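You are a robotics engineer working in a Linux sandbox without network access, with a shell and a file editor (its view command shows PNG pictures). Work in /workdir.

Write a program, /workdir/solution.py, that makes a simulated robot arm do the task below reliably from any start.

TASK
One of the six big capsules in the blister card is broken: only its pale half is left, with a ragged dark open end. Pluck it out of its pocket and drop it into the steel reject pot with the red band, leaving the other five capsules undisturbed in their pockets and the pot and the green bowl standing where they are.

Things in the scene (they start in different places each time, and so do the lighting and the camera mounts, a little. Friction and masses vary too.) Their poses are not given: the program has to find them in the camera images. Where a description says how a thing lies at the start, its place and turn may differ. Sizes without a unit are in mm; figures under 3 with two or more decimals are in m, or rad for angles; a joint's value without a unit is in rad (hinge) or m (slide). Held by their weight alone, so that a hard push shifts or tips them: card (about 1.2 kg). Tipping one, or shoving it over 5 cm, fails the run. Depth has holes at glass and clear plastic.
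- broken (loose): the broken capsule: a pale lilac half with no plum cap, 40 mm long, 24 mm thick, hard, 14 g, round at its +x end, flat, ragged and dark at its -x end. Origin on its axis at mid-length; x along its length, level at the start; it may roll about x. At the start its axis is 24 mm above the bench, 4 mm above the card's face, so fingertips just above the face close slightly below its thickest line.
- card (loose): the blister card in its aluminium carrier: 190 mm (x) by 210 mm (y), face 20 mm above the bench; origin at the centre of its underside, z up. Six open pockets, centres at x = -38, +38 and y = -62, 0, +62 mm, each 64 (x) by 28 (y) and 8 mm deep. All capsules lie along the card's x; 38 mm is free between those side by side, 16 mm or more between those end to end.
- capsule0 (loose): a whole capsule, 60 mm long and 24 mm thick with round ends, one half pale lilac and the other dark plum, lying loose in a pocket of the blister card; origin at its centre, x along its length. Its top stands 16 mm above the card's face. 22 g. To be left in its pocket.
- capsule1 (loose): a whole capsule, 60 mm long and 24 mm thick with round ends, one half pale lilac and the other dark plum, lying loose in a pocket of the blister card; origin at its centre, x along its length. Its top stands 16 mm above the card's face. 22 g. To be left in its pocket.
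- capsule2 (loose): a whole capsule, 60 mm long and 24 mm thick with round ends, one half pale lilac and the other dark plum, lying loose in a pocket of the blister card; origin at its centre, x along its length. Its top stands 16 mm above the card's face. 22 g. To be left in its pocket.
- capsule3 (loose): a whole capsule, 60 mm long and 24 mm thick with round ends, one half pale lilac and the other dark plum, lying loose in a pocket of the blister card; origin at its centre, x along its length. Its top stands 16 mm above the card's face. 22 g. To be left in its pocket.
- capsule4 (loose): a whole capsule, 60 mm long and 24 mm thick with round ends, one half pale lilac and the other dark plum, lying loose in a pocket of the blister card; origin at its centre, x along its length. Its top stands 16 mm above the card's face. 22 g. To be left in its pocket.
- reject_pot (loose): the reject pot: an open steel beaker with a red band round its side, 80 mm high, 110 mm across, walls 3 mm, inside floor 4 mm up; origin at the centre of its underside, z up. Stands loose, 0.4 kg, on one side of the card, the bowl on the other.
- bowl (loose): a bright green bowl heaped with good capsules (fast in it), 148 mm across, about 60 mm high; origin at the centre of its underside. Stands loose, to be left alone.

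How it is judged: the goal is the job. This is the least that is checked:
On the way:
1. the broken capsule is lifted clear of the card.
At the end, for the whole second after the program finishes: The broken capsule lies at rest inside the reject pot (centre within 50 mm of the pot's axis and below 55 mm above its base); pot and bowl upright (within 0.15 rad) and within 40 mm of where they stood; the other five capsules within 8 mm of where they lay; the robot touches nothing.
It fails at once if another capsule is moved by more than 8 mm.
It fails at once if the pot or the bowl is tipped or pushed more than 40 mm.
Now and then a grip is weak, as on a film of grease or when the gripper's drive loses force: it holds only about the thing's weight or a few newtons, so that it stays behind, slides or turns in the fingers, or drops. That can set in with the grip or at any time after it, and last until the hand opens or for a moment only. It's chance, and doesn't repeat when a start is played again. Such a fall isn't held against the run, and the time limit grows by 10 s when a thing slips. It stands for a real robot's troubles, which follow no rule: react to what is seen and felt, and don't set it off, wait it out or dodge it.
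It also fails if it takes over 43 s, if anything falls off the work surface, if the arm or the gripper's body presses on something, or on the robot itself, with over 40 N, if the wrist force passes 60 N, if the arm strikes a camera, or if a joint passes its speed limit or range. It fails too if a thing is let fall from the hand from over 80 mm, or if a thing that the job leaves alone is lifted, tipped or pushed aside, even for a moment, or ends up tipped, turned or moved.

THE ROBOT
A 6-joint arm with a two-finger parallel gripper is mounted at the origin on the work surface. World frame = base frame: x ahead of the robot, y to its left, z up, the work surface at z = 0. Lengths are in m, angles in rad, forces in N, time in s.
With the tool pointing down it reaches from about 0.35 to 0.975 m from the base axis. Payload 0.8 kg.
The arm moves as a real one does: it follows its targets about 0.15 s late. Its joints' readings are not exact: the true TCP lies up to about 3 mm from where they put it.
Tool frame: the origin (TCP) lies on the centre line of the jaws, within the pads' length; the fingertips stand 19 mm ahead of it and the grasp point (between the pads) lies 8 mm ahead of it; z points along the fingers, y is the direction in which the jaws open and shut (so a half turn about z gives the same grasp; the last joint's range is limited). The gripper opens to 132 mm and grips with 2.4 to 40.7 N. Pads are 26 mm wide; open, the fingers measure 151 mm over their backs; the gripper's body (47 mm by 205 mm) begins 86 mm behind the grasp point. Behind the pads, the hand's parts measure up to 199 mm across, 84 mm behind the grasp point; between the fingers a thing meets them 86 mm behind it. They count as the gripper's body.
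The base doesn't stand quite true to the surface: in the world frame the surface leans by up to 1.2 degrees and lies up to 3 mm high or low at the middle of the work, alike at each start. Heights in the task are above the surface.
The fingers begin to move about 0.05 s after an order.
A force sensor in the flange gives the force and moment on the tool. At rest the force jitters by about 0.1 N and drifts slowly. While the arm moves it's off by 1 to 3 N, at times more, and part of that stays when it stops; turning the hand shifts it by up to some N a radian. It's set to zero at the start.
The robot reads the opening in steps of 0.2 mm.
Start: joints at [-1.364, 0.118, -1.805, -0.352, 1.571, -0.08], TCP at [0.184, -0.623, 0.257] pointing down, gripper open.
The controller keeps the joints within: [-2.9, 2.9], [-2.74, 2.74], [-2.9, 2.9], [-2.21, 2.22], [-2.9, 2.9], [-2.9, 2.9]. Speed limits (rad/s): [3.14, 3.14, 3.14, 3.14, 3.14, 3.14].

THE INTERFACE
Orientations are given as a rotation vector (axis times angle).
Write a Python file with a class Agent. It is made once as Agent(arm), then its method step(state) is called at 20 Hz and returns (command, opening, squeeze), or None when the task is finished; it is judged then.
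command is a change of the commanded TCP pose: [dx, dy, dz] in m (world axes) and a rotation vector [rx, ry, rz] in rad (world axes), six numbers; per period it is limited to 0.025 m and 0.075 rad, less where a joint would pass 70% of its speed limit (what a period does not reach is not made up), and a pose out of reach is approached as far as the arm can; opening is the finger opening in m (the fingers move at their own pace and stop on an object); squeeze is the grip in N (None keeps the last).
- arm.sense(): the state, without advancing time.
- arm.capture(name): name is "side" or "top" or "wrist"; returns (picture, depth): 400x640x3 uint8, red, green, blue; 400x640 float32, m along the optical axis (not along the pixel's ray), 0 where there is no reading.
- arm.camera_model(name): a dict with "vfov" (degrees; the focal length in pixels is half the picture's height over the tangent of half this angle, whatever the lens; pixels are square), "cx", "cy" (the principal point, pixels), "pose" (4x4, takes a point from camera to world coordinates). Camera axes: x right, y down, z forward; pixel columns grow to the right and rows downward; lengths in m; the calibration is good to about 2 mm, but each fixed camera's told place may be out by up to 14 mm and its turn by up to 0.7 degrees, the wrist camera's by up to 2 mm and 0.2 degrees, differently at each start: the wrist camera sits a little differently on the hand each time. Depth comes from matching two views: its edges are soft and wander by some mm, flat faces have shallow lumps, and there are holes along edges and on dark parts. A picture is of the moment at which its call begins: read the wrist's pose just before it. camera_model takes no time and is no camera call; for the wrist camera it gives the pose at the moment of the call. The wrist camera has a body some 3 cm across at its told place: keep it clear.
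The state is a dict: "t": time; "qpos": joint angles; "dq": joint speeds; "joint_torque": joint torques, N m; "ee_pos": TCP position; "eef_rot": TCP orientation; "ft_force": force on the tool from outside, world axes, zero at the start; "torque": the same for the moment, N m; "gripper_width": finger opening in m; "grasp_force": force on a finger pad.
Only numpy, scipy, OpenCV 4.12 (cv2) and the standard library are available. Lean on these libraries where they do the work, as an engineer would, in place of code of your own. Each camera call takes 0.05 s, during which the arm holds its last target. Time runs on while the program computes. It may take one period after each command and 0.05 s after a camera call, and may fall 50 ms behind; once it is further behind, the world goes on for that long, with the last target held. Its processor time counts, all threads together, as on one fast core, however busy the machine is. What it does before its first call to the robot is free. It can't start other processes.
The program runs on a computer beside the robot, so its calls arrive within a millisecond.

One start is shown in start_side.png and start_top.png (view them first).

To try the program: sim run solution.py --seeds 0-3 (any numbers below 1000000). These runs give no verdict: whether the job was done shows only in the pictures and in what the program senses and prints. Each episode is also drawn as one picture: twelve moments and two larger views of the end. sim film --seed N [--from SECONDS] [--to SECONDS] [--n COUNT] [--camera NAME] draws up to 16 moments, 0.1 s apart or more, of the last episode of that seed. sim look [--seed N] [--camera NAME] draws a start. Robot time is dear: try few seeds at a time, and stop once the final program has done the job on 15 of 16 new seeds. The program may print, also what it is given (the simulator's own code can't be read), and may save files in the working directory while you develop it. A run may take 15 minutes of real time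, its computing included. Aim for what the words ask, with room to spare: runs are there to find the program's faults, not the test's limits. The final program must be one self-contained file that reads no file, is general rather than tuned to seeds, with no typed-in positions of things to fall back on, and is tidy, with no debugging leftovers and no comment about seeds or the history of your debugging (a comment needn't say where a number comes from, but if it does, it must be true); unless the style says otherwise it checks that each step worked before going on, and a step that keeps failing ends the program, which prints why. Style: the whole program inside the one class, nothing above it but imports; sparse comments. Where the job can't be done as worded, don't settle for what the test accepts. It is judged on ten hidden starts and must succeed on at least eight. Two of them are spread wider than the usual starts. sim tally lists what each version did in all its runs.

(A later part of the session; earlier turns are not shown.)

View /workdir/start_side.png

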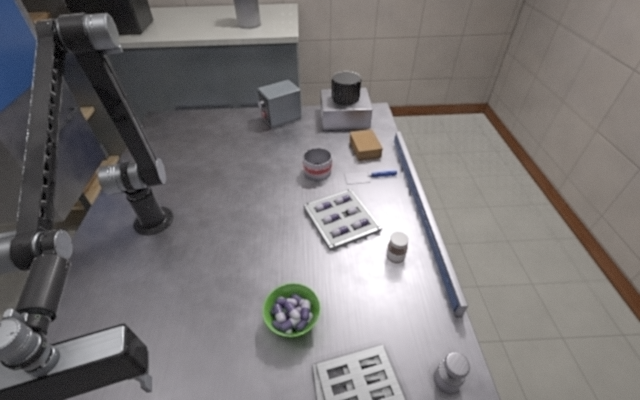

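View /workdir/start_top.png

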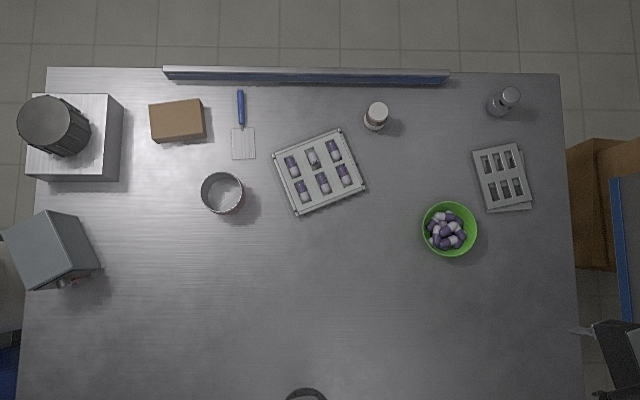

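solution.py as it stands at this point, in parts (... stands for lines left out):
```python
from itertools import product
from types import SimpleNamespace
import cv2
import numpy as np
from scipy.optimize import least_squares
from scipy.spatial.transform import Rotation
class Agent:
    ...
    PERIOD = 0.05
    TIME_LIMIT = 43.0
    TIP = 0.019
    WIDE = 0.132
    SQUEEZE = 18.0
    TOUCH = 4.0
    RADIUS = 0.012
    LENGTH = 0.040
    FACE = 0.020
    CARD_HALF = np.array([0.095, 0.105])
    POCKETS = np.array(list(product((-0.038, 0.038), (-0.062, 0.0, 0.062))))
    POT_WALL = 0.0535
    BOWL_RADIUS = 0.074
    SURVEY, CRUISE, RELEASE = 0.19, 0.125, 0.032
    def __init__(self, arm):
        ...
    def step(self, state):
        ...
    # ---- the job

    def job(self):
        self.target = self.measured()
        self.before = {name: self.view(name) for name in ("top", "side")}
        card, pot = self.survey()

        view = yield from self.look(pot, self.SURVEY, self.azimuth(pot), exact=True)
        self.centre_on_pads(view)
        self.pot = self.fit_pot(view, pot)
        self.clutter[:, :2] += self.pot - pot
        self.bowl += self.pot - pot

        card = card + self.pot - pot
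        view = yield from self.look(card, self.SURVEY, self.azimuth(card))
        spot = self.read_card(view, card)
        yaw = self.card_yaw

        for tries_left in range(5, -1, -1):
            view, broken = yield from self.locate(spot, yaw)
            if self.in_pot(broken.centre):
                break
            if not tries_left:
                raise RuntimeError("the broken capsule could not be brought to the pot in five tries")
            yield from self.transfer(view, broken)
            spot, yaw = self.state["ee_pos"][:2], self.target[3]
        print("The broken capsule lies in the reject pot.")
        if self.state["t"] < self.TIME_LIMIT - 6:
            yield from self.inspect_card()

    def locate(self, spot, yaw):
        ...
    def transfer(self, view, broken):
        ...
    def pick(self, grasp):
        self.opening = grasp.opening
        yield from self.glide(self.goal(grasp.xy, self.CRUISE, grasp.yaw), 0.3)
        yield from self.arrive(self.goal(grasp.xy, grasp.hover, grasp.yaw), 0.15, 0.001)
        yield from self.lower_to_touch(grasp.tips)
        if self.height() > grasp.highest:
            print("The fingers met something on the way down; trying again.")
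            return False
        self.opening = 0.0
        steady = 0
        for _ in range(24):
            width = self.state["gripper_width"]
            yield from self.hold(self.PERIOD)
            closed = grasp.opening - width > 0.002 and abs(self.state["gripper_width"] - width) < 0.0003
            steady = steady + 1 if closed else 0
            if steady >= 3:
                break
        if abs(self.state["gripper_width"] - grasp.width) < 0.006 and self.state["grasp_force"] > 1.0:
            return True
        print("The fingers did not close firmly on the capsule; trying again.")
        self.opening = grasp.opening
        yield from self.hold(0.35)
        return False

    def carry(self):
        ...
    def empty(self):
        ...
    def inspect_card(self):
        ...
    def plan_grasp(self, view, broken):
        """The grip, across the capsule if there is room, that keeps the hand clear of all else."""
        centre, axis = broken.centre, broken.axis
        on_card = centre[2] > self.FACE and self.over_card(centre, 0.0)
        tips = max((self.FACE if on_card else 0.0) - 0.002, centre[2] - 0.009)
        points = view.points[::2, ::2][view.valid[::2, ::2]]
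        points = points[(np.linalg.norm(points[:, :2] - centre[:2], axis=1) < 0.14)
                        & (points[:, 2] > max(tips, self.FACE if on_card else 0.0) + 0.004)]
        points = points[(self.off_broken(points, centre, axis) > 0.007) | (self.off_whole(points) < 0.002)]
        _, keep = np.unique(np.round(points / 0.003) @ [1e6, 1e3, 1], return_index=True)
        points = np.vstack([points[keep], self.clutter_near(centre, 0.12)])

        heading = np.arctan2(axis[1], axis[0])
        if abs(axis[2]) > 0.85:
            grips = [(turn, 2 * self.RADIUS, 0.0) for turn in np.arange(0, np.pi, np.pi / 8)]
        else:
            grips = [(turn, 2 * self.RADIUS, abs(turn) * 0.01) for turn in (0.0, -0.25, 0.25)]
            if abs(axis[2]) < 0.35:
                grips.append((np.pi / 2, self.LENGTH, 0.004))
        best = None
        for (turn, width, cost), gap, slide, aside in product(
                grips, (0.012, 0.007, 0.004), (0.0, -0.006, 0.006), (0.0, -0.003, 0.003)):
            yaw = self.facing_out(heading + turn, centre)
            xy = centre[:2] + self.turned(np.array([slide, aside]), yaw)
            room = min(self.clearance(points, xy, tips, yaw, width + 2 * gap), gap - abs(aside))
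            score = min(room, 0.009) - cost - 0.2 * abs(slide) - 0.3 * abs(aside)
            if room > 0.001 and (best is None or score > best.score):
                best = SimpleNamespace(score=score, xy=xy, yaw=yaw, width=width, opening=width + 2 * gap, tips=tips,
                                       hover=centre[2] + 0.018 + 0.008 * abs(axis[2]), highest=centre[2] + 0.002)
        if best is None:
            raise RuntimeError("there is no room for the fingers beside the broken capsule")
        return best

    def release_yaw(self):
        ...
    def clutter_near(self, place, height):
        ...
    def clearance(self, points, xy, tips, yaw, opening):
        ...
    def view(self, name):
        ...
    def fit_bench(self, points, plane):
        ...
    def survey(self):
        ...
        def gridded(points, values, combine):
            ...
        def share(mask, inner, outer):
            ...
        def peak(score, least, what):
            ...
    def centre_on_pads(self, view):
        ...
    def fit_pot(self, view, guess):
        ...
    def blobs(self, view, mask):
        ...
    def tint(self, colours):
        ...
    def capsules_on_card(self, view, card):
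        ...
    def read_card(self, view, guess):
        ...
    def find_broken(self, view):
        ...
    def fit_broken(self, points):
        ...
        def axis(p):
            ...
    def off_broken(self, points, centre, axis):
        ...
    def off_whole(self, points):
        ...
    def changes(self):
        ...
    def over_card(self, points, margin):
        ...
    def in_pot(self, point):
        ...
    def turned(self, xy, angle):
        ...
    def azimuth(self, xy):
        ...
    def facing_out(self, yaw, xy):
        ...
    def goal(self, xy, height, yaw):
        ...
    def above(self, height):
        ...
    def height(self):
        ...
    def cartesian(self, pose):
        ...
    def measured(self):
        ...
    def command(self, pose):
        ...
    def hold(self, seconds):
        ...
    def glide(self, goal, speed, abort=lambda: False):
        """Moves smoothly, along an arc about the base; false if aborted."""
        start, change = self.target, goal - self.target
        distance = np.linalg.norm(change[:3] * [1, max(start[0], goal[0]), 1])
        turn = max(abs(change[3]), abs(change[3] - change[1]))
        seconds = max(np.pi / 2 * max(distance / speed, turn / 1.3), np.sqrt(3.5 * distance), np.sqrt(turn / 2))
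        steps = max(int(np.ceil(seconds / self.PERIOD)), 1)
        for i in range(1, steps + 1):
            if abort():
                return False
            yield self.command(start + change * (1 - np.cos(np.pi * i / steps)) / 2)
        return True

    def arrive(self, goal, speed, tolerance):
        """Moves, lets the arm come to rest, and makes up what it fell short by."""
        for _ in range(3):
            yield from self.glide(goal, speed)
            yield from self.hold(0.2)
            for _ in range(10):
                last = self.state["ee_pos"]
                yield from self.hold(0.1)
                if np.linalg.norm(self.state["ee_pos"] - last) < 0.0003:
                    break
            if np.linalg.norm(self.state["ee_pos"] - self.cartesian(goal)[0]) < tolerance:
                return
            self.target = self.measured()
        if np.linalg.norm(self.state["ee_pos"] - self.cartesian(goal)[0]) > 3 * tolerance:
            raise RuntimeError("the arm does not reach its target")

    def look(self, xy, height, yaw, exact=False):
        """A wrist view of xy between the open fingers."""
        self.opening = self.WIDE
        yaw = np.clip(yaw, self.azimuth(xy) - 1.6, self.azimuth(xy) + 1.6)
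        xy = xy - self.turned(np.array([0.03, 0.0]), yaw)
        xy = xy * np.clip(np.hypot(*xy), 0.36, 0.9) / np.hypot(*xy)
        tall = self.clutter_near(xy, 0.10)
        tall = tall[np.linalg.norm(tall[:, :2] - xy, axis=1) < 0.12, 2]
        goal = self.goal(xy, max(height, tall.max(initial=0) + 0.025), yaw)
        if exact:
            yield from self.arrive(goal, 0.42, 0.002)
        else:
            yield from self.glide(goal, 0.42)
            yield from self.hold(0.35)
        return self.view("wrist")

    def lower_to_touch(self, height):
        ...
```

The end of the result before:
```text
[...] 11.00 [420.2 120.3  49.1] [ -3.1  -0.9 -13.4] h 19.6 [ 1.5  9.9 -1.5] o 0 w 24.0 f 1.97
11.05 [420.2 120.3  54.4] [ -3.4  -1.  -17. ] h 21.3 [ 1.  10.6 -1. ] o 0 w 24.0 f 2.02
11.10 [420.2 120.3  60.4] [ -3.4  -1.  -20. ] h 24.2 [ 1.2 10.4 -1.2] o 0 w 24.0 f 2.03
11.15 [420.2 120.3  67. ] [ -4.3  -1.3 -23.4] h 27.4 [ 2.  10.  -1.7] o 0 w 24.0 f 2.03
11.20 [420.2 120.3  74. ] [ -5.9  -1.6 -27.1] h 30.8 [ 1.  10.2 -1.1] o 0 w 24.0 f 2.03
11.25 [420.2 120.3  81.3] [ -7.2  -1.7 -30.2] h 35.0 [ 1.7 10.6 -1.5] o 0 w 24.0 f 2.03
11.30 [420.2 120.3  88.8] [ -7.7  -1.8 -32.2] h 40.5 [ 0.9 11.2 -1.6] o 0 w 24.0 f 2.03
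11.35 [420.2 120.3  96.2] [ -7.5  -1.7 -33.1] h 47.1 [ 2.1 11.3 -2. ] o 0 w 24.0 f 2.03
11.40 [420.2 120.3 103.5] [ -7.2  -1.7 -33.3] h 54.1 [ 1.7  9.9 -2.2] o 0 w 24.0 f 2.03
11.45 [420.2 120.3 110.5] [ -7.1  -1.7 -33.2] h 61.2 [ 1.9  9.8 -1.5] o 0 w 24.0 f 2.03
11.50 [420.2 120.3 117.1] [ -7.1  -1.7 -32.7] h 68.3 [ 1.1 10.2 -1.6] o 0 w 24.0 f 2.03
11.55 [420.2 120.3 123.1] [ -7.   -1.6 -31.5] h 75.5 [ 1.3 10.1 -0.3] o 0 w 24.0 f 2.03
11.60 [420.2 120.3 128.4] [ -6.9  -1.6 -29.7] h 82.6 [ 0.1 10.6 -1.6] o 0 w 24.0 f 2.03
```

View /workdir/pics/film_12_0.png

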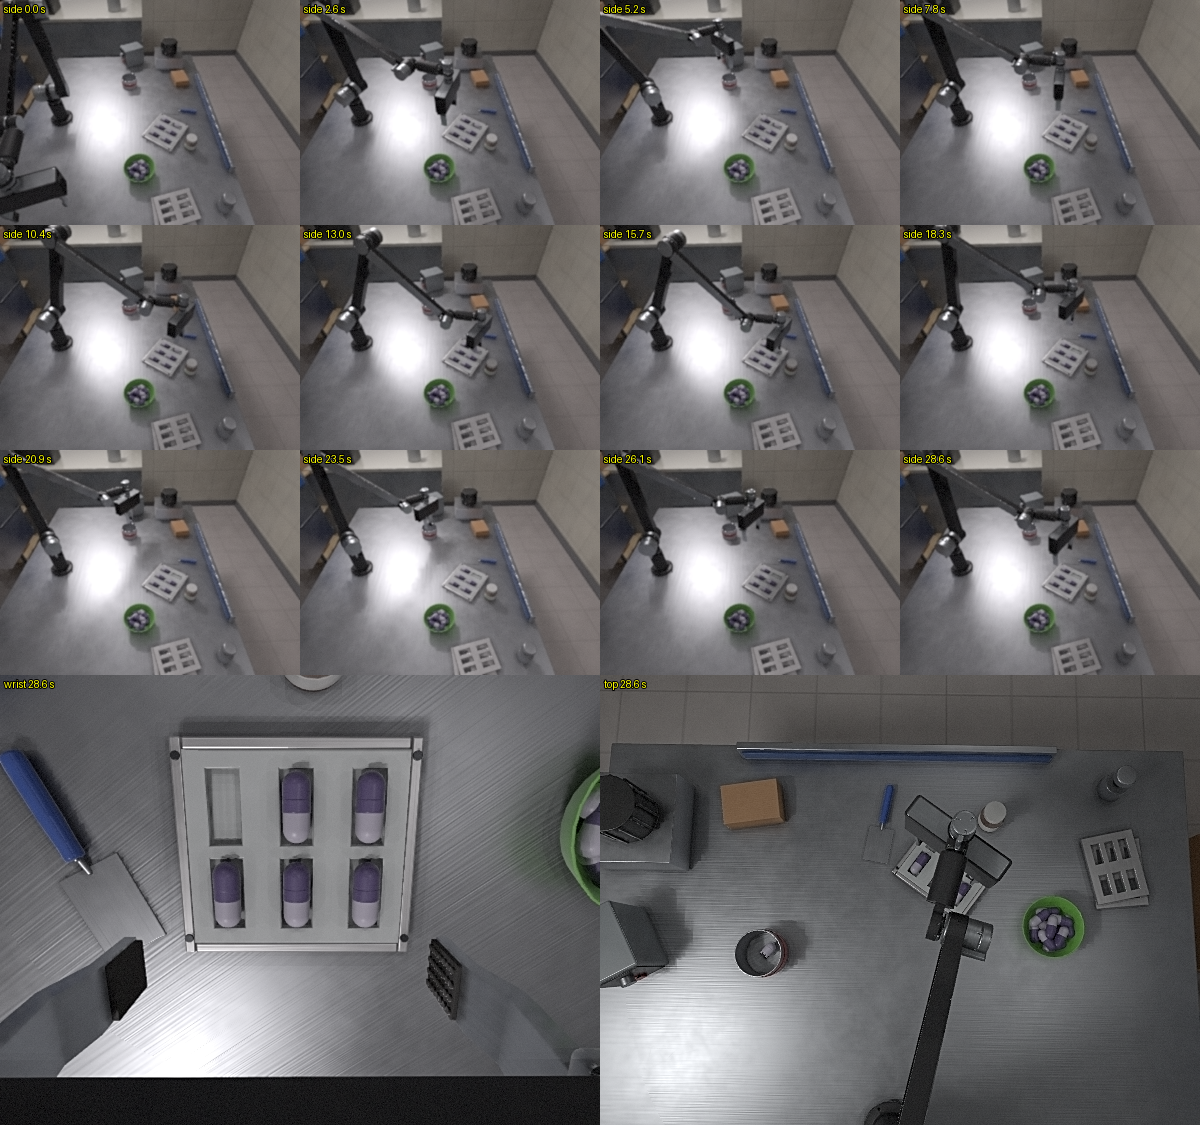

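```bash
cd /workdir; python3 - <<'E'
import pickle,numpy as np
np.set_printoptions(precision=1,suppress=True,linewidth=200)
for tag,rs in(('1799216742968583192',[(4.3,6.4),(8.9,9.8),(20.3,24.8)]),('1799216742918852129',[(1.9,4.0),(6,6.9),(13.6,18)])):
    d=pickle.load(open(f'data/run_{tag}.pkl','rb'))
    for a,b in rs:
        for st,p,o,h in d['log'][::2]:
            if a<=st['t']<=b:
                e=st['ee_pos']-p; az=np.arctan2(p[1],p[0]); print('%.2f'%st['t'],p*1e3,'rad %.1f tan %.1f z %.1f'%tuple(1e3*np.array([e[0]*np.cos(az)+e[1]*np.sin(az),-e[0]*np.sin(az)+e[1]*np.cos(az),e[2]])),'h %.1f'%(h*1e3),st['ft_force'],'w %.1f f %.2f'%(st['gripper_width']*1e3,st['grasp_force']))
        print()
E
```

```text
4.38 [406.4 281.6 209.8] rad -2.4 tan -20.5 z 17.5 h 0.0 [-14.   -9.9  -2.2] w 132.0 f 0.00
4.48 [400.4 287.7 209.5] rad -3.5 tan -18.3 z 16.2 h 0.0 [-13.   -9.9  -2.2] w 132.0 f 0.00
4.58 [395.9 292.2 209.2] rad -4.4 tan -16.1 z 15.3 h 0.0 [-12.2 -11.1  -2.1] w 132.0 f 0.00
4.68 [392.8 295.2 209.1] rad -5.1 tan -13.3 z 14.7 h 0.0 [-13.1 -12.2  -1.3] w 132.0 f 0.00
4.78 [391.3 296.7 209. ] rad -5.9 tan -10.2 z 14.2 h 0.0 [-13.1 -11.5  -2.3] w 132.0 f 0.00
4.88 [391.1 296.9 209. ] rad -6.6 tan -7.0 z 13.8 h 0.0 [-12.5 -11.4  -1.8] w 132.0 f 0.00
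4.98 [391.1 296.9 209. ] rad -6.9 tan -5.4 z 13.6 h 0.0 [-12.5 -11.2  -2.3] w 132.0 f 0.00
5.08 [391.1 296.9 209. ] rad -7.1 tan -5.0 z 13.6 h 0.0 [-12.5 -11.5  -2. ] w 132.0 f 0.00
5.18 [388.7 289.4 221.2] rad -0.7 tan -0.5 z 1.3 h 0.0 [-12.6 -11.4  -2.1] w 132.0 f 0.00
5.28 [390.2 294.  213.7] rad -4.7 tan -3.1 z 8.8 h 0.0 [-12.4 -11.7  -2.1] w 132.0 f 0.00
5.38 [391.1 296.9 209. ] rad -6.0 tan -4.3 z 11.3 h 0.0 [-12.1 -10.7  -0.2] w 132.0 f 0.00
5.48 [391.1 296.9 209. ] rad -7.4 tan -1.9 z -0.8 h 0.0 [-13.  -12.2  -2.7] w 132.0 f 0.00
5.58 [391.1 296.9 209. ] rad -4.6 tan 0.9 z -3.3 h 0.0 [-13.3 -11.2  -1.6] w 132.0 f 0.00
5.68 [391.1 296.9 209. ] rad -1.7 tan 0.5 z -1.1 h 0.0 [-12.2 -11.6  -1.1] w 132.0 f 0.00
5.78 [391.1 296.9 209. ] rad -1.1 tan 0.6 z -0.9 h 0.0 [-12.5 -11.9  -1.7] w 132.0 f 0.00
5.88 [391.1 296.9 209. ] rad -0.6 tan 0.5 z -0.5 h 0.0 [-12.3 -11.6  -1.5] w 132.0 f 0.00
5.98 [391.1 296.9 209. ] rad -0.4 tan 0.5 z -0.3 h 0.0 [-12.7 -11.6  -1.7] w 132.0 f 0.00
6.13 [393.1 295.3 209. ] rad -0.9 tan 3.0 z -0.2 h 191.3 [-12.7 -11.5  -1.9] w 132.0 f 0.00
6.23 [399.2 290.5 208.9] rad -2.9 tan 10.4 z -0.1 h 191.3 [-12.7 -11.7  -1.8] w 132.0 f 0.00
6.33 [408.9 282.4 208.8] rad -5.6 tan 21.2 z -0.2 h 191.1 [-13.6 -11.   -1.3] w 132.0 f 0.00

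8.98 [662.4 -91.6 151.8] rad -29.2 tan -24.6 z 24.8 h 158.3 [-10.  -2.  -0.] w 132.0 f 0.00
9.08 [671.1 -86.1 145. ] rad -21.6 tan -18.5 z 17.5 h 143.9 [-9.9 -1.9 -0.6] w 132.0 f 0.00
9.18 [672.3 -85.4 144.1] rad -10.3 tan -7.6 z 6.9 h 132.1 [-7.3 -1.4 -1.4] w 132.0 f 0.00
9.28 [672.3 -85.4 144.1] rad -3.8 tan 2.7 z 0.6 h 125.7 [-6.6 -0.9 -1.8] w 132.0 f 0.00
9.38 [672.3 -85.4 144.1] rad -1.3 tan 4.5 z -0.3 h 124.6 [-7.1 -0.3 -1.7] w 132.0 f 0.00
9.48 [672.3 -85.4 144.1] rad -0.3 tan -0.8 z 0.3 h 125.4 [-6.5 -0.4 -1.6] w 132.0 f 0.00
9.63 [672.3 -85.4 144.1] rad -0.3 tan -4.9 z 0.3 h 126.0 [-6.4 -0.5 -1.6] w 132.0 f 0.00
9.73 [672.3 -85.4 144.1] rad -0.0 tan -2.3 z 0.4 h 126.1 [-6.7 -0.3 -1.8] w 132.0 f 0.00

20.38 [432.1 300.3 144. ] rad 7.8 tan -16.1 z 1.0 h 125.7 [-6.2 -0.3 -1.8] w 23.5 f 17.98
20.48 [425.5 304.2 144. ] rad 7.1 tan -14.2 z 1.1 h 125.8 [-7.  -0.4 -1.6] w 23.5 f 17.98
20.58 [419.7 307.5 144. ] rad 6.3 tan -12.3 z 1.1 h 125.9 [-6.2  0.1 -1.5] w 23.5 f 17.98
20.68 [415.  310.1 144. ] rad 5.5 tan -10.4 z 1.1 h 125.9 [-6.3 -0.6 -2.3] w 23.5 f 17.98
20.78 [411.3 312.1 144. ] rad 4.7 tan -8.4 z 1.1 h 126.0 [-7.8 -0.6 -1.7] w 23.5 f 17.98
20.88 [408.6 313.5 144. ] rad 3.9 tan -6.4 z 1.2 h 126.1 [-7.  -0.4 -1.9] w 23.5 f 17.98
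20.98 [407.  314.4 144. ] rad 3.1 tan -4.2 z 1.2 h 126.2 [-7.  -0.9 -1.3] w 23.5 f 17.98
21.08 [406.5 314.7 144. ] rad 2.2 tan -2.1 z 1.2 h 126.2 [-6.6 -0.8 -1.6] w 23.5 f 17.98
21.18 [406.5 314.7 144. ] rad 1.3 tan -0.8 z 1.1 h 126.1 [-7.   0.1 -1.3] w 23.5 f 17.98
21.28 [406.5 314.7 143.4] rad 1.0 tan -0.4 z 1.6 h 126.0 [-6.8  0.5 -1.2] w 23.5 f 17.98
21.38 [406.5 314.7 138.9] rad 0.9 tan -0.4 z 6.0 h 126.0 [-6.9  0.2 -1.5] w 23.5 f 17.98
21.48 [406.5 314.7 130.4] rad 0.6 tan -0.4 z 14.1 h 125.4 [-7.1  0.2 -1.6] w 23.5 f 17.98
21.58 [406.5 314.7 118.6] rad 1.9 tan -0.4 z 22.9 h 122.5 [-7.2  0.3 -1.2] w 23.5 f 17.98
21.68 [406.5 314.7 104.8] rad 1.2 tan -0.5 z 26.7 h 112.4 [-6.8  0.5 -1.3] w 23.5 f 17.98
21.78 [406.5 314.7  90.2] rad 0.8 tan -0.4 z 28.4 h 99.6 [-6.4  0.9 -1.3] w 23.5 f 17.98
21.88 [406.5 314.7  76.4] rad 1.0 tan -0.4 z 28.6 h 85.9 [-6.5 -0.2 -0.7] w 23.5 f 17.98
21.98 [406.5 314.7  64.6] rad 0.8 tan -0.4 z 25.9 h 71.5 [-7.4 -0.4 -1.3] w 23.5 f 17.98
22.08 [406.5 314.7  56.1] rad 0.7 tan -0.4 z 21.1 h 58.1 [-6.4 -0.7 -1.2] w 23.5 f 17.98
22.18 [406.5 314.7  51.6] rad 0.6 tan -0.4 z 14.3 h 46.9 [-6.7 -0.  -2.7] w 23.5 f 17.98
22.28 [406.5 314.7  51. ] rad 0.6 tan -0.5 z 6.9 h 38.9 [-6.9  0.1 -1.8] w 23.5 f 17.98
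22.38 [406.5 314.7  51. ] rad 0.6 tan -1.0 z 2.7 h 34.7 [-6.8  0.4 -1.8] w 23.5 f 17.98
22.48 [406.5 314.7  51. ] rad 1.1 tan -1.6 z 1.9 h 33.8 [-7.  -0.3 -1.3] w 23.5 f 17.98
22.58 [406.5 314.7  51. ] rad 1.1 tan -2.1 z 1.6 h 33.5 [-7.  -0.1 -1.6] w 23.5 f 17.98
22.68 [406.5 314.7  51. ] rad 1.3 tan -1.9 z 1.6 h 33.6 [-6.7 -0.3 -1.7] w 35.0 f 0.00
22.78 [406.5 314.7  51. ] rad 1.1 tan -1.4 z 1.4 h 33.4 [-6.6 -0.3 -2. ] w 38.9 f 0.00
22.88 [406.5 314.7  51. ] rad 1.2 tan -0.9 z 1.4 h 33.4 [-6.7  0.4 -1.5] w 39.6 f 0.00
22.98 [406.5 314.7  51. ] rad 1.0 tan -0.6 z 1.2 h 33.2 [-7.1 -0.1 -1.4] w 39.6 f 0.00
23.08 [406.5 314.7  57.2] rad 0.5 tan -0.4 z -5.5 h 32.7 [-7.  -0.6 -1.5] w 39.6 f 0.00
23.18 [406.5 314.7  74.2] rad 0.2 tan -0.3 z -22.5 h 32.7 [-7.4  0.4 -2. ] w 39.6 f 0.00
23.28 [406.5 314.7  97.5] rad -4.3 tan -0.1 z -41.9 h 36.7 [-7.6 -0.9 -2.9] w 39.6 f 0.00
23.38 [406.5 314.7 120.7] rad -6.1 tan 0.2 z -49.9 h 51.9 [-7.2 -0.5 -2.3] w 39.6 f 0.00
23.48 [406.5 314.7 137.8] rad -6.0 tan 0.3 z -45.6 h 73.3 [-6.7  0.1 -1.7] w 39.6 f 0.00
23.58 [406.5 314.7 144. ] rad -4.3 tan 0.1 z -29.4 h 95.7 [-5.4  0.2 -1. ] w 39.6 f 0.00
23.68 [406.5 314.7 144. ] rad -3.6 tan 0.1 z -14.0 h 111.0 [-9.2  0.2 -0.4] w 39.6 f 0.00
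23.78 [405.1 315.5 144. ] rad -3.2 tan -1.4 z -7.8 h 117.2 [-6.2  0.2 -1.2] w 39.6 f 0.00
23.88 [396.  321.  143.9] rad 1.1 tan -11.4 z -5.0 h 120.0 [-6.7 -0.2 -2.1] w 44.1 f 0.00
23.98 [384.6 327.6 143.8] rad 5.4 tan -21.7 z -2.3 h 122.5 [-5.7 -1.2 -1.5] w 61.9 f 0.00
24.08 [379.4 330.4 143.8] rad 8.2 tan -16.4 z 2.5 h 127.3 [-7.  -0.  -2.1] w 82.0 f 0.00
24.18 [379.4 330.4 143.8] rad 7.2 tan -5.3 z 5.8 h 130.7 [-6.7 -0.1 -0.6] w 102.6 f 0.00
24.28 [379.4 330.4 143.8] rad 3.3 tan 5.1 z 3.0 h 128.0 [-6.5  0.1 -1.3] w 123.2 f 0.00
24.38 [379.4 330.4 143.8] rad 2.1 tan 2.0 z 2.5 h 127.5 [-8.  -0.3 -2. ] w 130.9 f 0.00
24.48 [379.4 330.4 143.8] rad 1.7 tan 0.2 z 1.8 h 128.3 [-8.   0.5 -2. ] w 131.8 f 0.00
24.63 [379.4 330.4 143.8] rad 1.1 tan 0.6 z 1.3 h 127.8 [-7.6  0.6 -1.6] w 132.0 f 0.00
24.73 [379.9 330.  143.9] rad 0.6 tan 1.2 z 0.9 h 127.5 [-8.1 -0.2 -1.5] w 132.0 f 0.00

1.95 [ 330.4 -209.4  209.5] rad 16.2 tan -20.0 z 16.9 h 0.0 [ 3.4  5.9 -1.3] w 132.0 f 0.00
2.05 [ 329.6 -204.8  209.1] rad 10.7 tan -13.8 z 16.1 h 0.0 [ 2.4  5.6 -0.6] w 132.0 f 0.00
2.15 [ 329.5 -204.2  209. ] rad 5.4 tan -9.1 z 15.0 h 0.0 [ 2.2  6.3 -1.2] w 132.0 f 0.00
2.25 [ 329.5 -204.2  209. ] rad 2.7 tan -7.3 z 14.3 h 0.0 [ 3.   5.7 -0.8] w 132.0 f 0.00
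2.35 [ 329.5 -204.2  209. ] rad 1.9 tan -7.5 z 13.9 h 0.0 [ 2.5  5.4 -0.8] w 132.0 f 0.00
2.45 [ 329.5 -204.2  209. ] rad 1.7 tan -7.5 z 13.7 h 0.0 [ 2.4  5.7 -0.8] w 132.0 f 0.00
2.55 [ 327.2 -210.8  221.4] rad 0.2 tan -0.7 z 1.3 h 0.0 [ 2.2  5.7 -0.9] w 132.0 f 0.00
2.65 [ 328.7 -206.7  213.7] rad 1.1 tan -4.9 z 8.9 h 0.0 [ 2.1  5.9 -0.7] w 132.0 f 0.00
2.75 [ 329.5 -204.2  209. ] rad 1.8 tan -7.4 z 12.3 h 0.0 [2.7 4.8 0.3] w 132.0 f 0.00
2.85 [ 329.5 -204.2  209. ] rad 0.0 tan -4.9 z 4.7 h 0.0 [ 2.9  4.8 -0.7] w 132.0 f 0.00
2.95 [ 329.5 -204.2  209. ] rad -0.6 tan -2.4 z 0.7 h 0.0 [ 1.8  5.1 -1.2] w 132.0 f 0.00
3.05 [ 329.5 -204.2  209. ] rad -0.3 tan -1.7 z 0.3 h 0.0 [ 2.5  4.8 -0.6] w 132.0 f 0.00
3.15 [ 329.5 -204.2  209. ] rad -0.5 tan -1.3 z -0.3 h 0.0 [ 2.6  5.5 -0.8] w 132.0 f 0.00
3.25 [ 329.5 -204.2  209. ] rad -0.3 tan -1.0 z -0.2 h 0.0 [ 3.   5.4 -1.3] w 132.0 f 0.00
3.35 [ 329.5 -204.2  209. ] rad -0.4 tan -0.9 z -0.5 h 0.0 [ 1.9  4.5 -0.8] w 132.0 f 0.00
3.45 [ 329.5 -204.2  209. ] rad -0.3 tan -0.8 z -0.5 h 0.0 [ 2.   5.6 -0.5] w 132.0 f 0.00
3.55 [ 329.5 -204.2  209. ] rad -0.3 tan -0.8 z -0.5 h 0.0 [ 2.9  5.8 -1. ] w 132.0 f 0.00
3.65 [ 329.5 -204.2  209. ] rad -0.4 tan -0.7 z -0.5 h 0.0 [ 2.4  5.4 -1.4] w 132.0 f 0.00
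3.75 [ 329.5 -204.2  209. ] rad -0.3 tan -0.7 z -0.4 h 0.0 [ 3.   5.6 -1.3] w 132.0 f 0.00
3.90 [ 332.1 -201.4  209. ] rad -1.2 tan -4.4 z -0.6 h 194.6 [ 1.9  5.8 -1.2] w 132.0 f 0.00
4.00 [ 339.5 -192.9  208.9] rad -3.4 tan -15.0 z -0.5 h 194.6 [ 2.1  5.6 -1.2] w 132.0 f 0.00

6.05 [396.9 113.8 152.3] rad 24.4 tan -2.9 z 35.4 h 171.6 [1.9 9.4 0.2] w 132.0 f 0.00
6.15 [390.3 112.6 142.1] rad 19.6 tan -2.3 z 27.8 h 153.9 [ 1.7 10.9 -0.6] w 132.0 f 0.00
6.25 [389.4 112.4 140.8] rad 9.8 tan -1.3 z 13.3 h 138.1 [ 0.9 11.5 -0.4] w 132.0 f 0.00
6.35 [389.4 112.4 140.8] rad 3.5 tan -0.6 z 4.2 h 129.1 [ 0.4  9.8 -2. ] w 132.0 f 0.00
6.45 [389.4 112.4 140.8] rad 2.2 tan -0.6 z 2.5 h 127.4 [ 1.5 10.5 -0.7] w 132.0 f 0.00
6.55 [389.4 112.4 140.8] rad 1.2 tan -0.6 z 1.6 h 126.6 [ 1.9 11.1 -0.6] w 132.0 f 0.00
6.70 [389.4 112.4 140.8] rad 0.2 tan -0.6 z 0.7 h 125.7 [ 1.3 10.2 -0.4] w 132.0 f 0.00
6.80 [389.4 112.4 140.8] rad -0.2 tan -0.6 z 0.4 h 125.3 [ 1.6 10.7 -1.2] w 132.0 f 0.00

13.65 [ 405.8 -156.1  138.7] rad -0.3 tan 36.2 z 1.7 h 126.1 [ 2.5 10.6 -1.6] w 24.0 f 2.03
13.75 [ 399.  -172.4  138.5] rad -0.0 tan 33.7 z 1.8 h 126.3 [ 2.7 10.  -0.7] w 24.0 f 2.03
13.85 [ 392.3 -186.9  138.4] rad 0.3 tan 30.4 z 1.9 h 126.5 [ 2.1 11.1 -2.5] w 24.0 f 2.03
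13.95 [ 385.9 -199.5  138.2] rad 0.5 tan 26.2 z 2.0 h 126.6 [ 0.6 11.  -1. ] w 24.0 f 2.03
14.05 [ 380.1 -210.1  138.1] rad 0.7 tan 21.8 z 2.1 h 126.8 [1.8 9.7 0. ] w 24.0 f 2.03
14.15 [ 375.2 -218.7  138. ] rad 1.0 tan 17.2 z 2.1 h 126.9 [ 2.5 10.2 -0.7] w 24.0 f 2.03
14.25 [ 371.3 -225.2  138. ] rad 1.2 tan 12.3 z 2.2 h 127.0 [1.1 9.5 0.7] w 24.0 f 2.03
14.35 [ 368.6 -229.5  137.9] rad 1.4 tan 6.5 z 2.2 h 127.1 [ 1.4 10.2 -0.5] w 24.0 f 2.03
14.45 [ 367.2 -231.6  137.9] rad 1.6 tan 3.9 z 2.2 h 127.2 [ 0.6 11.  -1.3] w 24.0 f 2.03
14.55 [ 367.  -231.9  137.9] rad 1.7 tan 1.6 z 2.2 h 127.2 [ 1.1 10.8 -1.2] w 24.0 f 2.03
14.65 [ 367.  -231.9  137.9] rad 1.4 tan -2.3 z 2.2 h 127.2 [ 0.9  9.8 -0.6] w 24.0 f 2.03
14.75 [ 367.  -231.9  135.6] rad 1.6 tan -0.6 z 4.5 h 127.2 [ 1.8  9.9 -1.3] w 24.0 f 2.03
14.85 [ 367.  -231.9  129. ] rad 1.8 tan 0.3 z 11.0 h 127.1 [ 1.2 10.7 -0.2] w 24.0 f 2.03
14.95 [ 367.  -231.9  118.7] rad 1.6 tan 0.0 z 17.6 h 123.4 [ 1.   9.7 -0.8] w 24.0 f 2.03
15.05 [ 367.  -231.9  105.8] rad 0.9 tan -0.1 z 22.3 h 115.2 [ 0.8 10.9 -0.5] w 24.0 f 2.03
15.15 [ 367.  -231.9   91.4] rad 0.6 tan -0.1 z 25.7 h 104.2 [ 0.9  9.5 -1.1] w 24.0 f 2.03
15.25 [ 367.  -231.9   77. ] rad 0.6 tan -0.1 z 27.0 h 91.1 [ 1.3 10.3 -1.3] w 24.0 f 2.03
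15.35 [ 367.  -231.9   64.1] rad 0.5 tan -0.1 z 25.8 h 76.9 [ 2.2  9.7 -0.4] w 24.0 f 2.03
15.45 [ 367.  -231.9   53.8] rad 0.4 tan -0.1 z 22.1 h 62.9 [ 0.7  9.7 -0.7] w 24.0 f 2.03
15.55 [ 367.  -231.9   47.2] rad 0.3 tan -0.1 z 16.2 h 50.5 [ 0.6 10.5 -1. ] w 24.0 f 2.03
15.65 [ 367.  -231.9   44.9] rad 0.2 tan -0.1 z 8.8 h 40.8 [ 1.  10.5 -1.5] w 24.0 f 2.03
15.75 [ 367.  -231.9   44.9] rad 0.1 tan -0.3 z 2.8 h 34.8 [ 0.8 11.2 -1.8] w 24.0 f 2.03
15.85 [ 367.  -231.9   44.9] rad 0.2 tan -0.3 z 0.8 h 32.8 [ 1.1 10.5 -0.8] w 24.0 f 2.03
15.95 [ 367.  -231.9   44.9] rad 0.5 tan -0.5 z 0.5 h 32.5 [ 0.8 10.2 -1. ] w 24.0 f 2.03
16.05 [ 367.  -231.9   44.9] rad 0.4 tan -0.5 z 0.3 h 32.3 [ 0.7 10.3 -0.6] w 28.5 f 0.00
16.15 [ 367.  -231.9   44.9] rad 0.3 tan -0.5 z 0.3 h 32.3 [ 1.1 10.2 -0.6] w 38.4 f 0.00
16.25 [ 367.  -231.9   44.9] rad 0.1 tan -0.5 z 0.1 h 32.1 [ 0.7 10.2 -0.6] w 39.8 f 0.00
16.35 [ 367.  -231.9   44.9] rad 0.1 tan -0.5 z -0.0 h 32.0 [ 0.7 10.1 -0.6] w 40.0 f 0.00
16.45 [ 367.  -231.9   46.5] rad -0.0 tan -0.7 z -1.7 h 31.9 [ 1.1 10.2 -0.5] w 40.0 f 0.00
16.55 [ 367.  -231.9   58.5] rad -0.0 tan -0.8 z -13.7 h 31.9 [ 0.5 10.6 -0.7] w 40.0 f 0.00
16.65 [ 367.  -231.9   79.4] rad -2.9 tan -0.7 z -33.5 h 33.0 [ 1.3 10.3 -1.5] w 40.0 f 0.00
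16.75 [ 367.  -231.9  103.4] rad -6.3 tan -1.9 z -47.4 h 43.2 [ 0.7 10.7 -0.9] w 40.0 f 0.00
16.85 [ 367.  -231.9  124.3] rad -7.7 tan -1.6 z -50.1 h 61.4 [ 2.1 10.5 -2.6] w 40.0 f 0.00
16.95 [ 367.  -231.9  136.3] rad -5.8 tan -1.6 z -38.8 h 84.6 [1.  9.8 0.6] w 40.0 f 0.00
17.05 [ 367.  -231.9  137.9] rad -4.9 tan -1.2 z -21.3 h 103.7 [ 1.6 10.4 -0.5] w 40.0 f 0.00
17.15 [ 367.  -231.9  137.9] rad -4.6 tan 0.3 z -10.8 h 114.2 [ 2.  11.1 -0.6] w 40.0 f 0.00
17.25 [ 360.8 -232.7  137.8] rad -0.1 tan 6.4 z -7.5 h 117.4 [ 1.2 10.2 -1.4] w 40.0 f 0.00
17.35 [ 347.1 -234.2  137.7] rad 10.9 tan 14.7 z -4.5 h 120.3 [ 2.  10.  -2.3] w 52.7 f 0.00
17.45 [ 336.1 -235.1  137.6] rad 18.3 tan 15.5 z 1.7 h 126.4 [ 2.1 11.1  0.3] w 72.3 f 0.00
17.55 [ 334.5 -235.2  137.5] rad 12.3 tan 5.5 z 4.4 h 129.3 [ 1.9 11.2 -1.4] w 92.9 f 0.00
17.65 [ 334.5 -235.2  137.5] rad 3.4 tan -1.7 z 1.3 h 126.3 [ 0.6  9.9 -1.5] w 113.5 f 0.00
17.75 [ 334.5 -235.2  137.5] rad 1.8 tan -6.3 z 1.7 h 126.8 [ 1.3 10.3 -0.1] w 129.0 f 0.00
17.85 [ 334.5 -235.2  137.5] rad 1.0 tan -2.1 z 0.7 h 125.7 [ 2.6 10.7 -0.8] w 131.5 f 0.00
18.00 [ 334.5 -235.2  137.5] rad 0.3 tan -1.6 z 0.2 h 124.1 [ 1.4 10.3 -0.4] w 132.0 f 0.00
```

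```bash
cd /workdir; python3 - <<'E'
s=open('solution.py').read()
def rep(a,b):
    global s
    assert s.count(a)==1,a
    s=s.replace(a,b)
i=s.index('    def arrive('); j=s.index('    def look(')
s=s[:i]+'''    def arrive(self, goal, speed):
        """Moves and waits for the arm to get there; makes up a shortfall beyond the joints' play."""
        for _ in range(2):
            yield from self.glide(goal, speed)
            close = 0
            for _ in range(24):
                yield from self.hold(self.PERIOD)
                miss = np.linalg.norm(self.state["ee_pos"] - self.cartesian(goal)[0])
                close = close + 1 if miss < 0.0025 else 0
                if close >= 3:
                    return
            if miss < 0.005:
                return
            self.target = self.measured()
        raise RuntimeError("the arm does not reach its target")

'''+s[j:]
rep('''    def look(self, xy, height, yaw, exact=False):''','''    def look(self, xy, height, yaw):''')
rep('''        goal = self.goal(xy, max(height, tall.max(initial=0) + 0.025), yaw)
        if exact:
            yield from self.arrive(goal, 0.42, 0.002)
        else:
            yield from self.glide(goal, 0.42)
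            yield from self.hold(0.35)
''','''        yield from self.glide(self.goal(xy, max(height, tall.max(initial=0) + 0.025), yaw), 0.42)
        yield from self.hold(0.35)
''')
rep('''self.azimuth(pot), exact=True)
''','''self.azimuth(pot))
''')
rep('''        self.bowl += self.pot - pot

''','''        self.bowl += self.pot - pot
        # The arm sags at the start; only once it has settled does its pose show the commanded one.
        yield from self.hold(0.4)
        self.target = self.measured()

''')
rep("grasp.yaw), 0.15, 0.001)","grasp.yaw), 0.15)")
rep("np.sqrt(3.5 * distance)","np.sqrt(7 * distance)")
rep('''        tips = max((self.FACE if on_card else 0.0) - 0.002, centre[2] - 0.009)
''','''        tips = max((self.FACE if on_card else 0.0) - 0.0005, centre[2] - 0.009)
''')
rep("max(tips, self.FACE if on_card else 0.0) + 0.004)]","tips + 0.0045)]")
open('solution.py','w').write(s)
E
cat > drop_tail.py <<'E'


Logged = Agent
class Agent(Logged):
    def __init__(self, arm):
        super().__init__(arm); self.plan=list(DROPS); self.armed=None; self.n=0
    def carry(self):
        self.armed=(self.plan.pop(0), self.state['ee_pos'].copy()) if self.plan else None
        r=yield from super().carry(); self.armed=None; return r
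    def step(self, st):
        o=super().step(st)
        if o and self.armed:
            (kind,v),p0=self.armed; p=st['ee_pos']
            if (kind=='up' and p[2]-p0[2]>v) or (kind=='from' and np.linalg.norm((p-p0)[:2])>v) or (kind=='to' and np.linalg.norm(p[:2]-self.pot)<v):
                print(' DROP t=%.2f'%st['t'],p.round(3)); self.armed=None; self.n=2; self.w=st['gripper_width']+0.004
        if o and self.n:
            self.n-=1; o=(o[0],self.w,o[2])
        return o
E
mk(){ (cat solution.py dev_tail.py; echo "DROPS=$1"; cat drop_tail.py) > drop.py; }
mk "[('from',0.025)]"; sim run drop.py --seeds 4
mk "[('to',0.14)]"; sim run drop.py --seeds 5
```

```text
seed 4: ran (28.8 s, 0.25 s of it while the program computed)
  peaks (forces smoothed over 0.04 s; joint_speed as a share of its limit): {'wrist_N': 4.03, 'joint_speed': 0.28}
  printed:
     t=6.20 broken (array([0.511 , 0.0343, 0.0237]), array([ 0.94, -0.33,  0.04]), np.float64(0.32))
     t=6.45 broken (array([0.511 , 0.0342, 0.0237]), array([ 0.95, -0.32,  0.04]), np.float64(0.34))
     grasp {'score': 0.009, 'xy': [0.511, 0.0342], 'yaw': -0.33, 'width': 0.024, 'opening': 0.048, 'tips': 0.0195, 'hover': 0.042, 'highest': 0.0257}
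     t=10.15 pick True h 0.0208 w 0.0235 f 18.3 [ 4.6 -1.3 -0.5] pot [ 0.499 -0.374]
     DROP t=11.95 [0.519 0.009 0.141]
    The capsule slipped from the fingers; looking for it.
     t=13.30 broken (array([ 0.5223, -0.011 ,  0.0317]), array([ 0.95, -0.32,  0.03]), np.float64(0.43))
     t=13.55 broken (array([ 0.5219, -0.0111,  0.0317]), array([ 0.95, -0.31,  0.04]), np.float64(0.48))
     grasp {'score': 0.009, 'xy': [0.5219, -0.0111], 'yaw': -0.3182, 'width': 0.024, 'opening': 0.048, 'tips': 0.0227, 'hover': 0.05, 'highest': 0.0337}
     t=17.05 pick True h 0.0228 w 0.0235 f 18.0 [ 4.5 -1.3 -0.5] pot [ 0.499 -0.374]
     t=24.80 broken (array([ 0.5027, -0.3753,  0.0157]), array([ 0.94, -0.35,  0.02]), np.float64(0.35))
     t=25.15 broken (array([ 0.5028, -0.3753,  0.0158]), array([ 0.94, -0.33,  0.01]), np.float64(0.33))
    The broken capsule lies in the reject pot.
    Five whole capsules are on the card, within 1.2 mm of where they lay.
    end 27.45
    tag 1799216881607928578
seed 4 drawn, picture: /workdir/pics/film_13_4.png
1 run
seed 5: ran (28.34 s, 0.14 s of it while the program computed)
  peaks (forces smoothed over 0.04 s; joint_speed as a share of its limit): {'wrist_N': 2.88, 'joint_speed': 0.22}
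  printed:
     t=6.12 broken (array([0.6717, 0.0136, 0.0237]), array([0.99, 0.15, 0.03]), np.float64(0.28))
     t=6.38 broken (array([0.6716, 0.0135, 0.0237]), array([0.99, 0.15, 0.02]), np.float64(0.31))
     grasp {'score': 0.009, 'xy': [0.6716, 0.0135], 'yaw': 0.1516, 'width': 0.024, 'opening': 0.048, 'tips': 0.0195, 'hover': 0.0418, 'highest': 0.0257}
     t=9.72 pick True h 0.0199 w 0.0235 f 18.2 [-2.8 -4.4 -0.4] pot [ 0.43  -0.222]
     DROP t=12.53 [ 0.543 -0.149  0.141]
    The capsule slipped from the fingers; looking for it.
     t=13.88 broken (array([ 0.5329, -0.1926,  0.0118]), array([0.95, 0.31, 0.03]), np.float64(0.35))
     t=14.93 broken (array([ 0.5322, -0.1925,  0.0117]), array([0.96, 0.29, 0.04]), np.float64(0.26))
     t=15.18 broken (array([ 0.5323, -0.1925,  0.0117]), array([0.95, 0.3 , 0.03]), np.float64(0.3))
     grasp {'score': 0.009, 'xy': [0.5323, -0.1925], 'yaw': 0.305, 'width': 0.024, 'opening': 0.048, 'tips': 0.0027, 'hover': 0.03, 'highest': 0.0137}
     t=18.73 pick True h 0.0028 w 0.0235 f 18.0 [-3.  -5.  -0.7] pot [ 0.43  -0.222]
     t=24.68 broken (array([ 0.4373, -0.2177,  0.0156]), array([0.95, 0.31, 0.03]), np.float64(0.39))
     t=24.93 broken (array([ 0.4373, -0.218 ,  0.0156]), array([0.94, 0.33, 0.04]), np.float64(0.37))
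    The broken capsule lies in the reject pot.
    Five whole capsules are on the card, within 0.8 mm of where they lay.
    end 26.93
    tag 1799216944884304455
seed 5 drawn, picture: /workdir/pics/film_14_5.png
1 run
```

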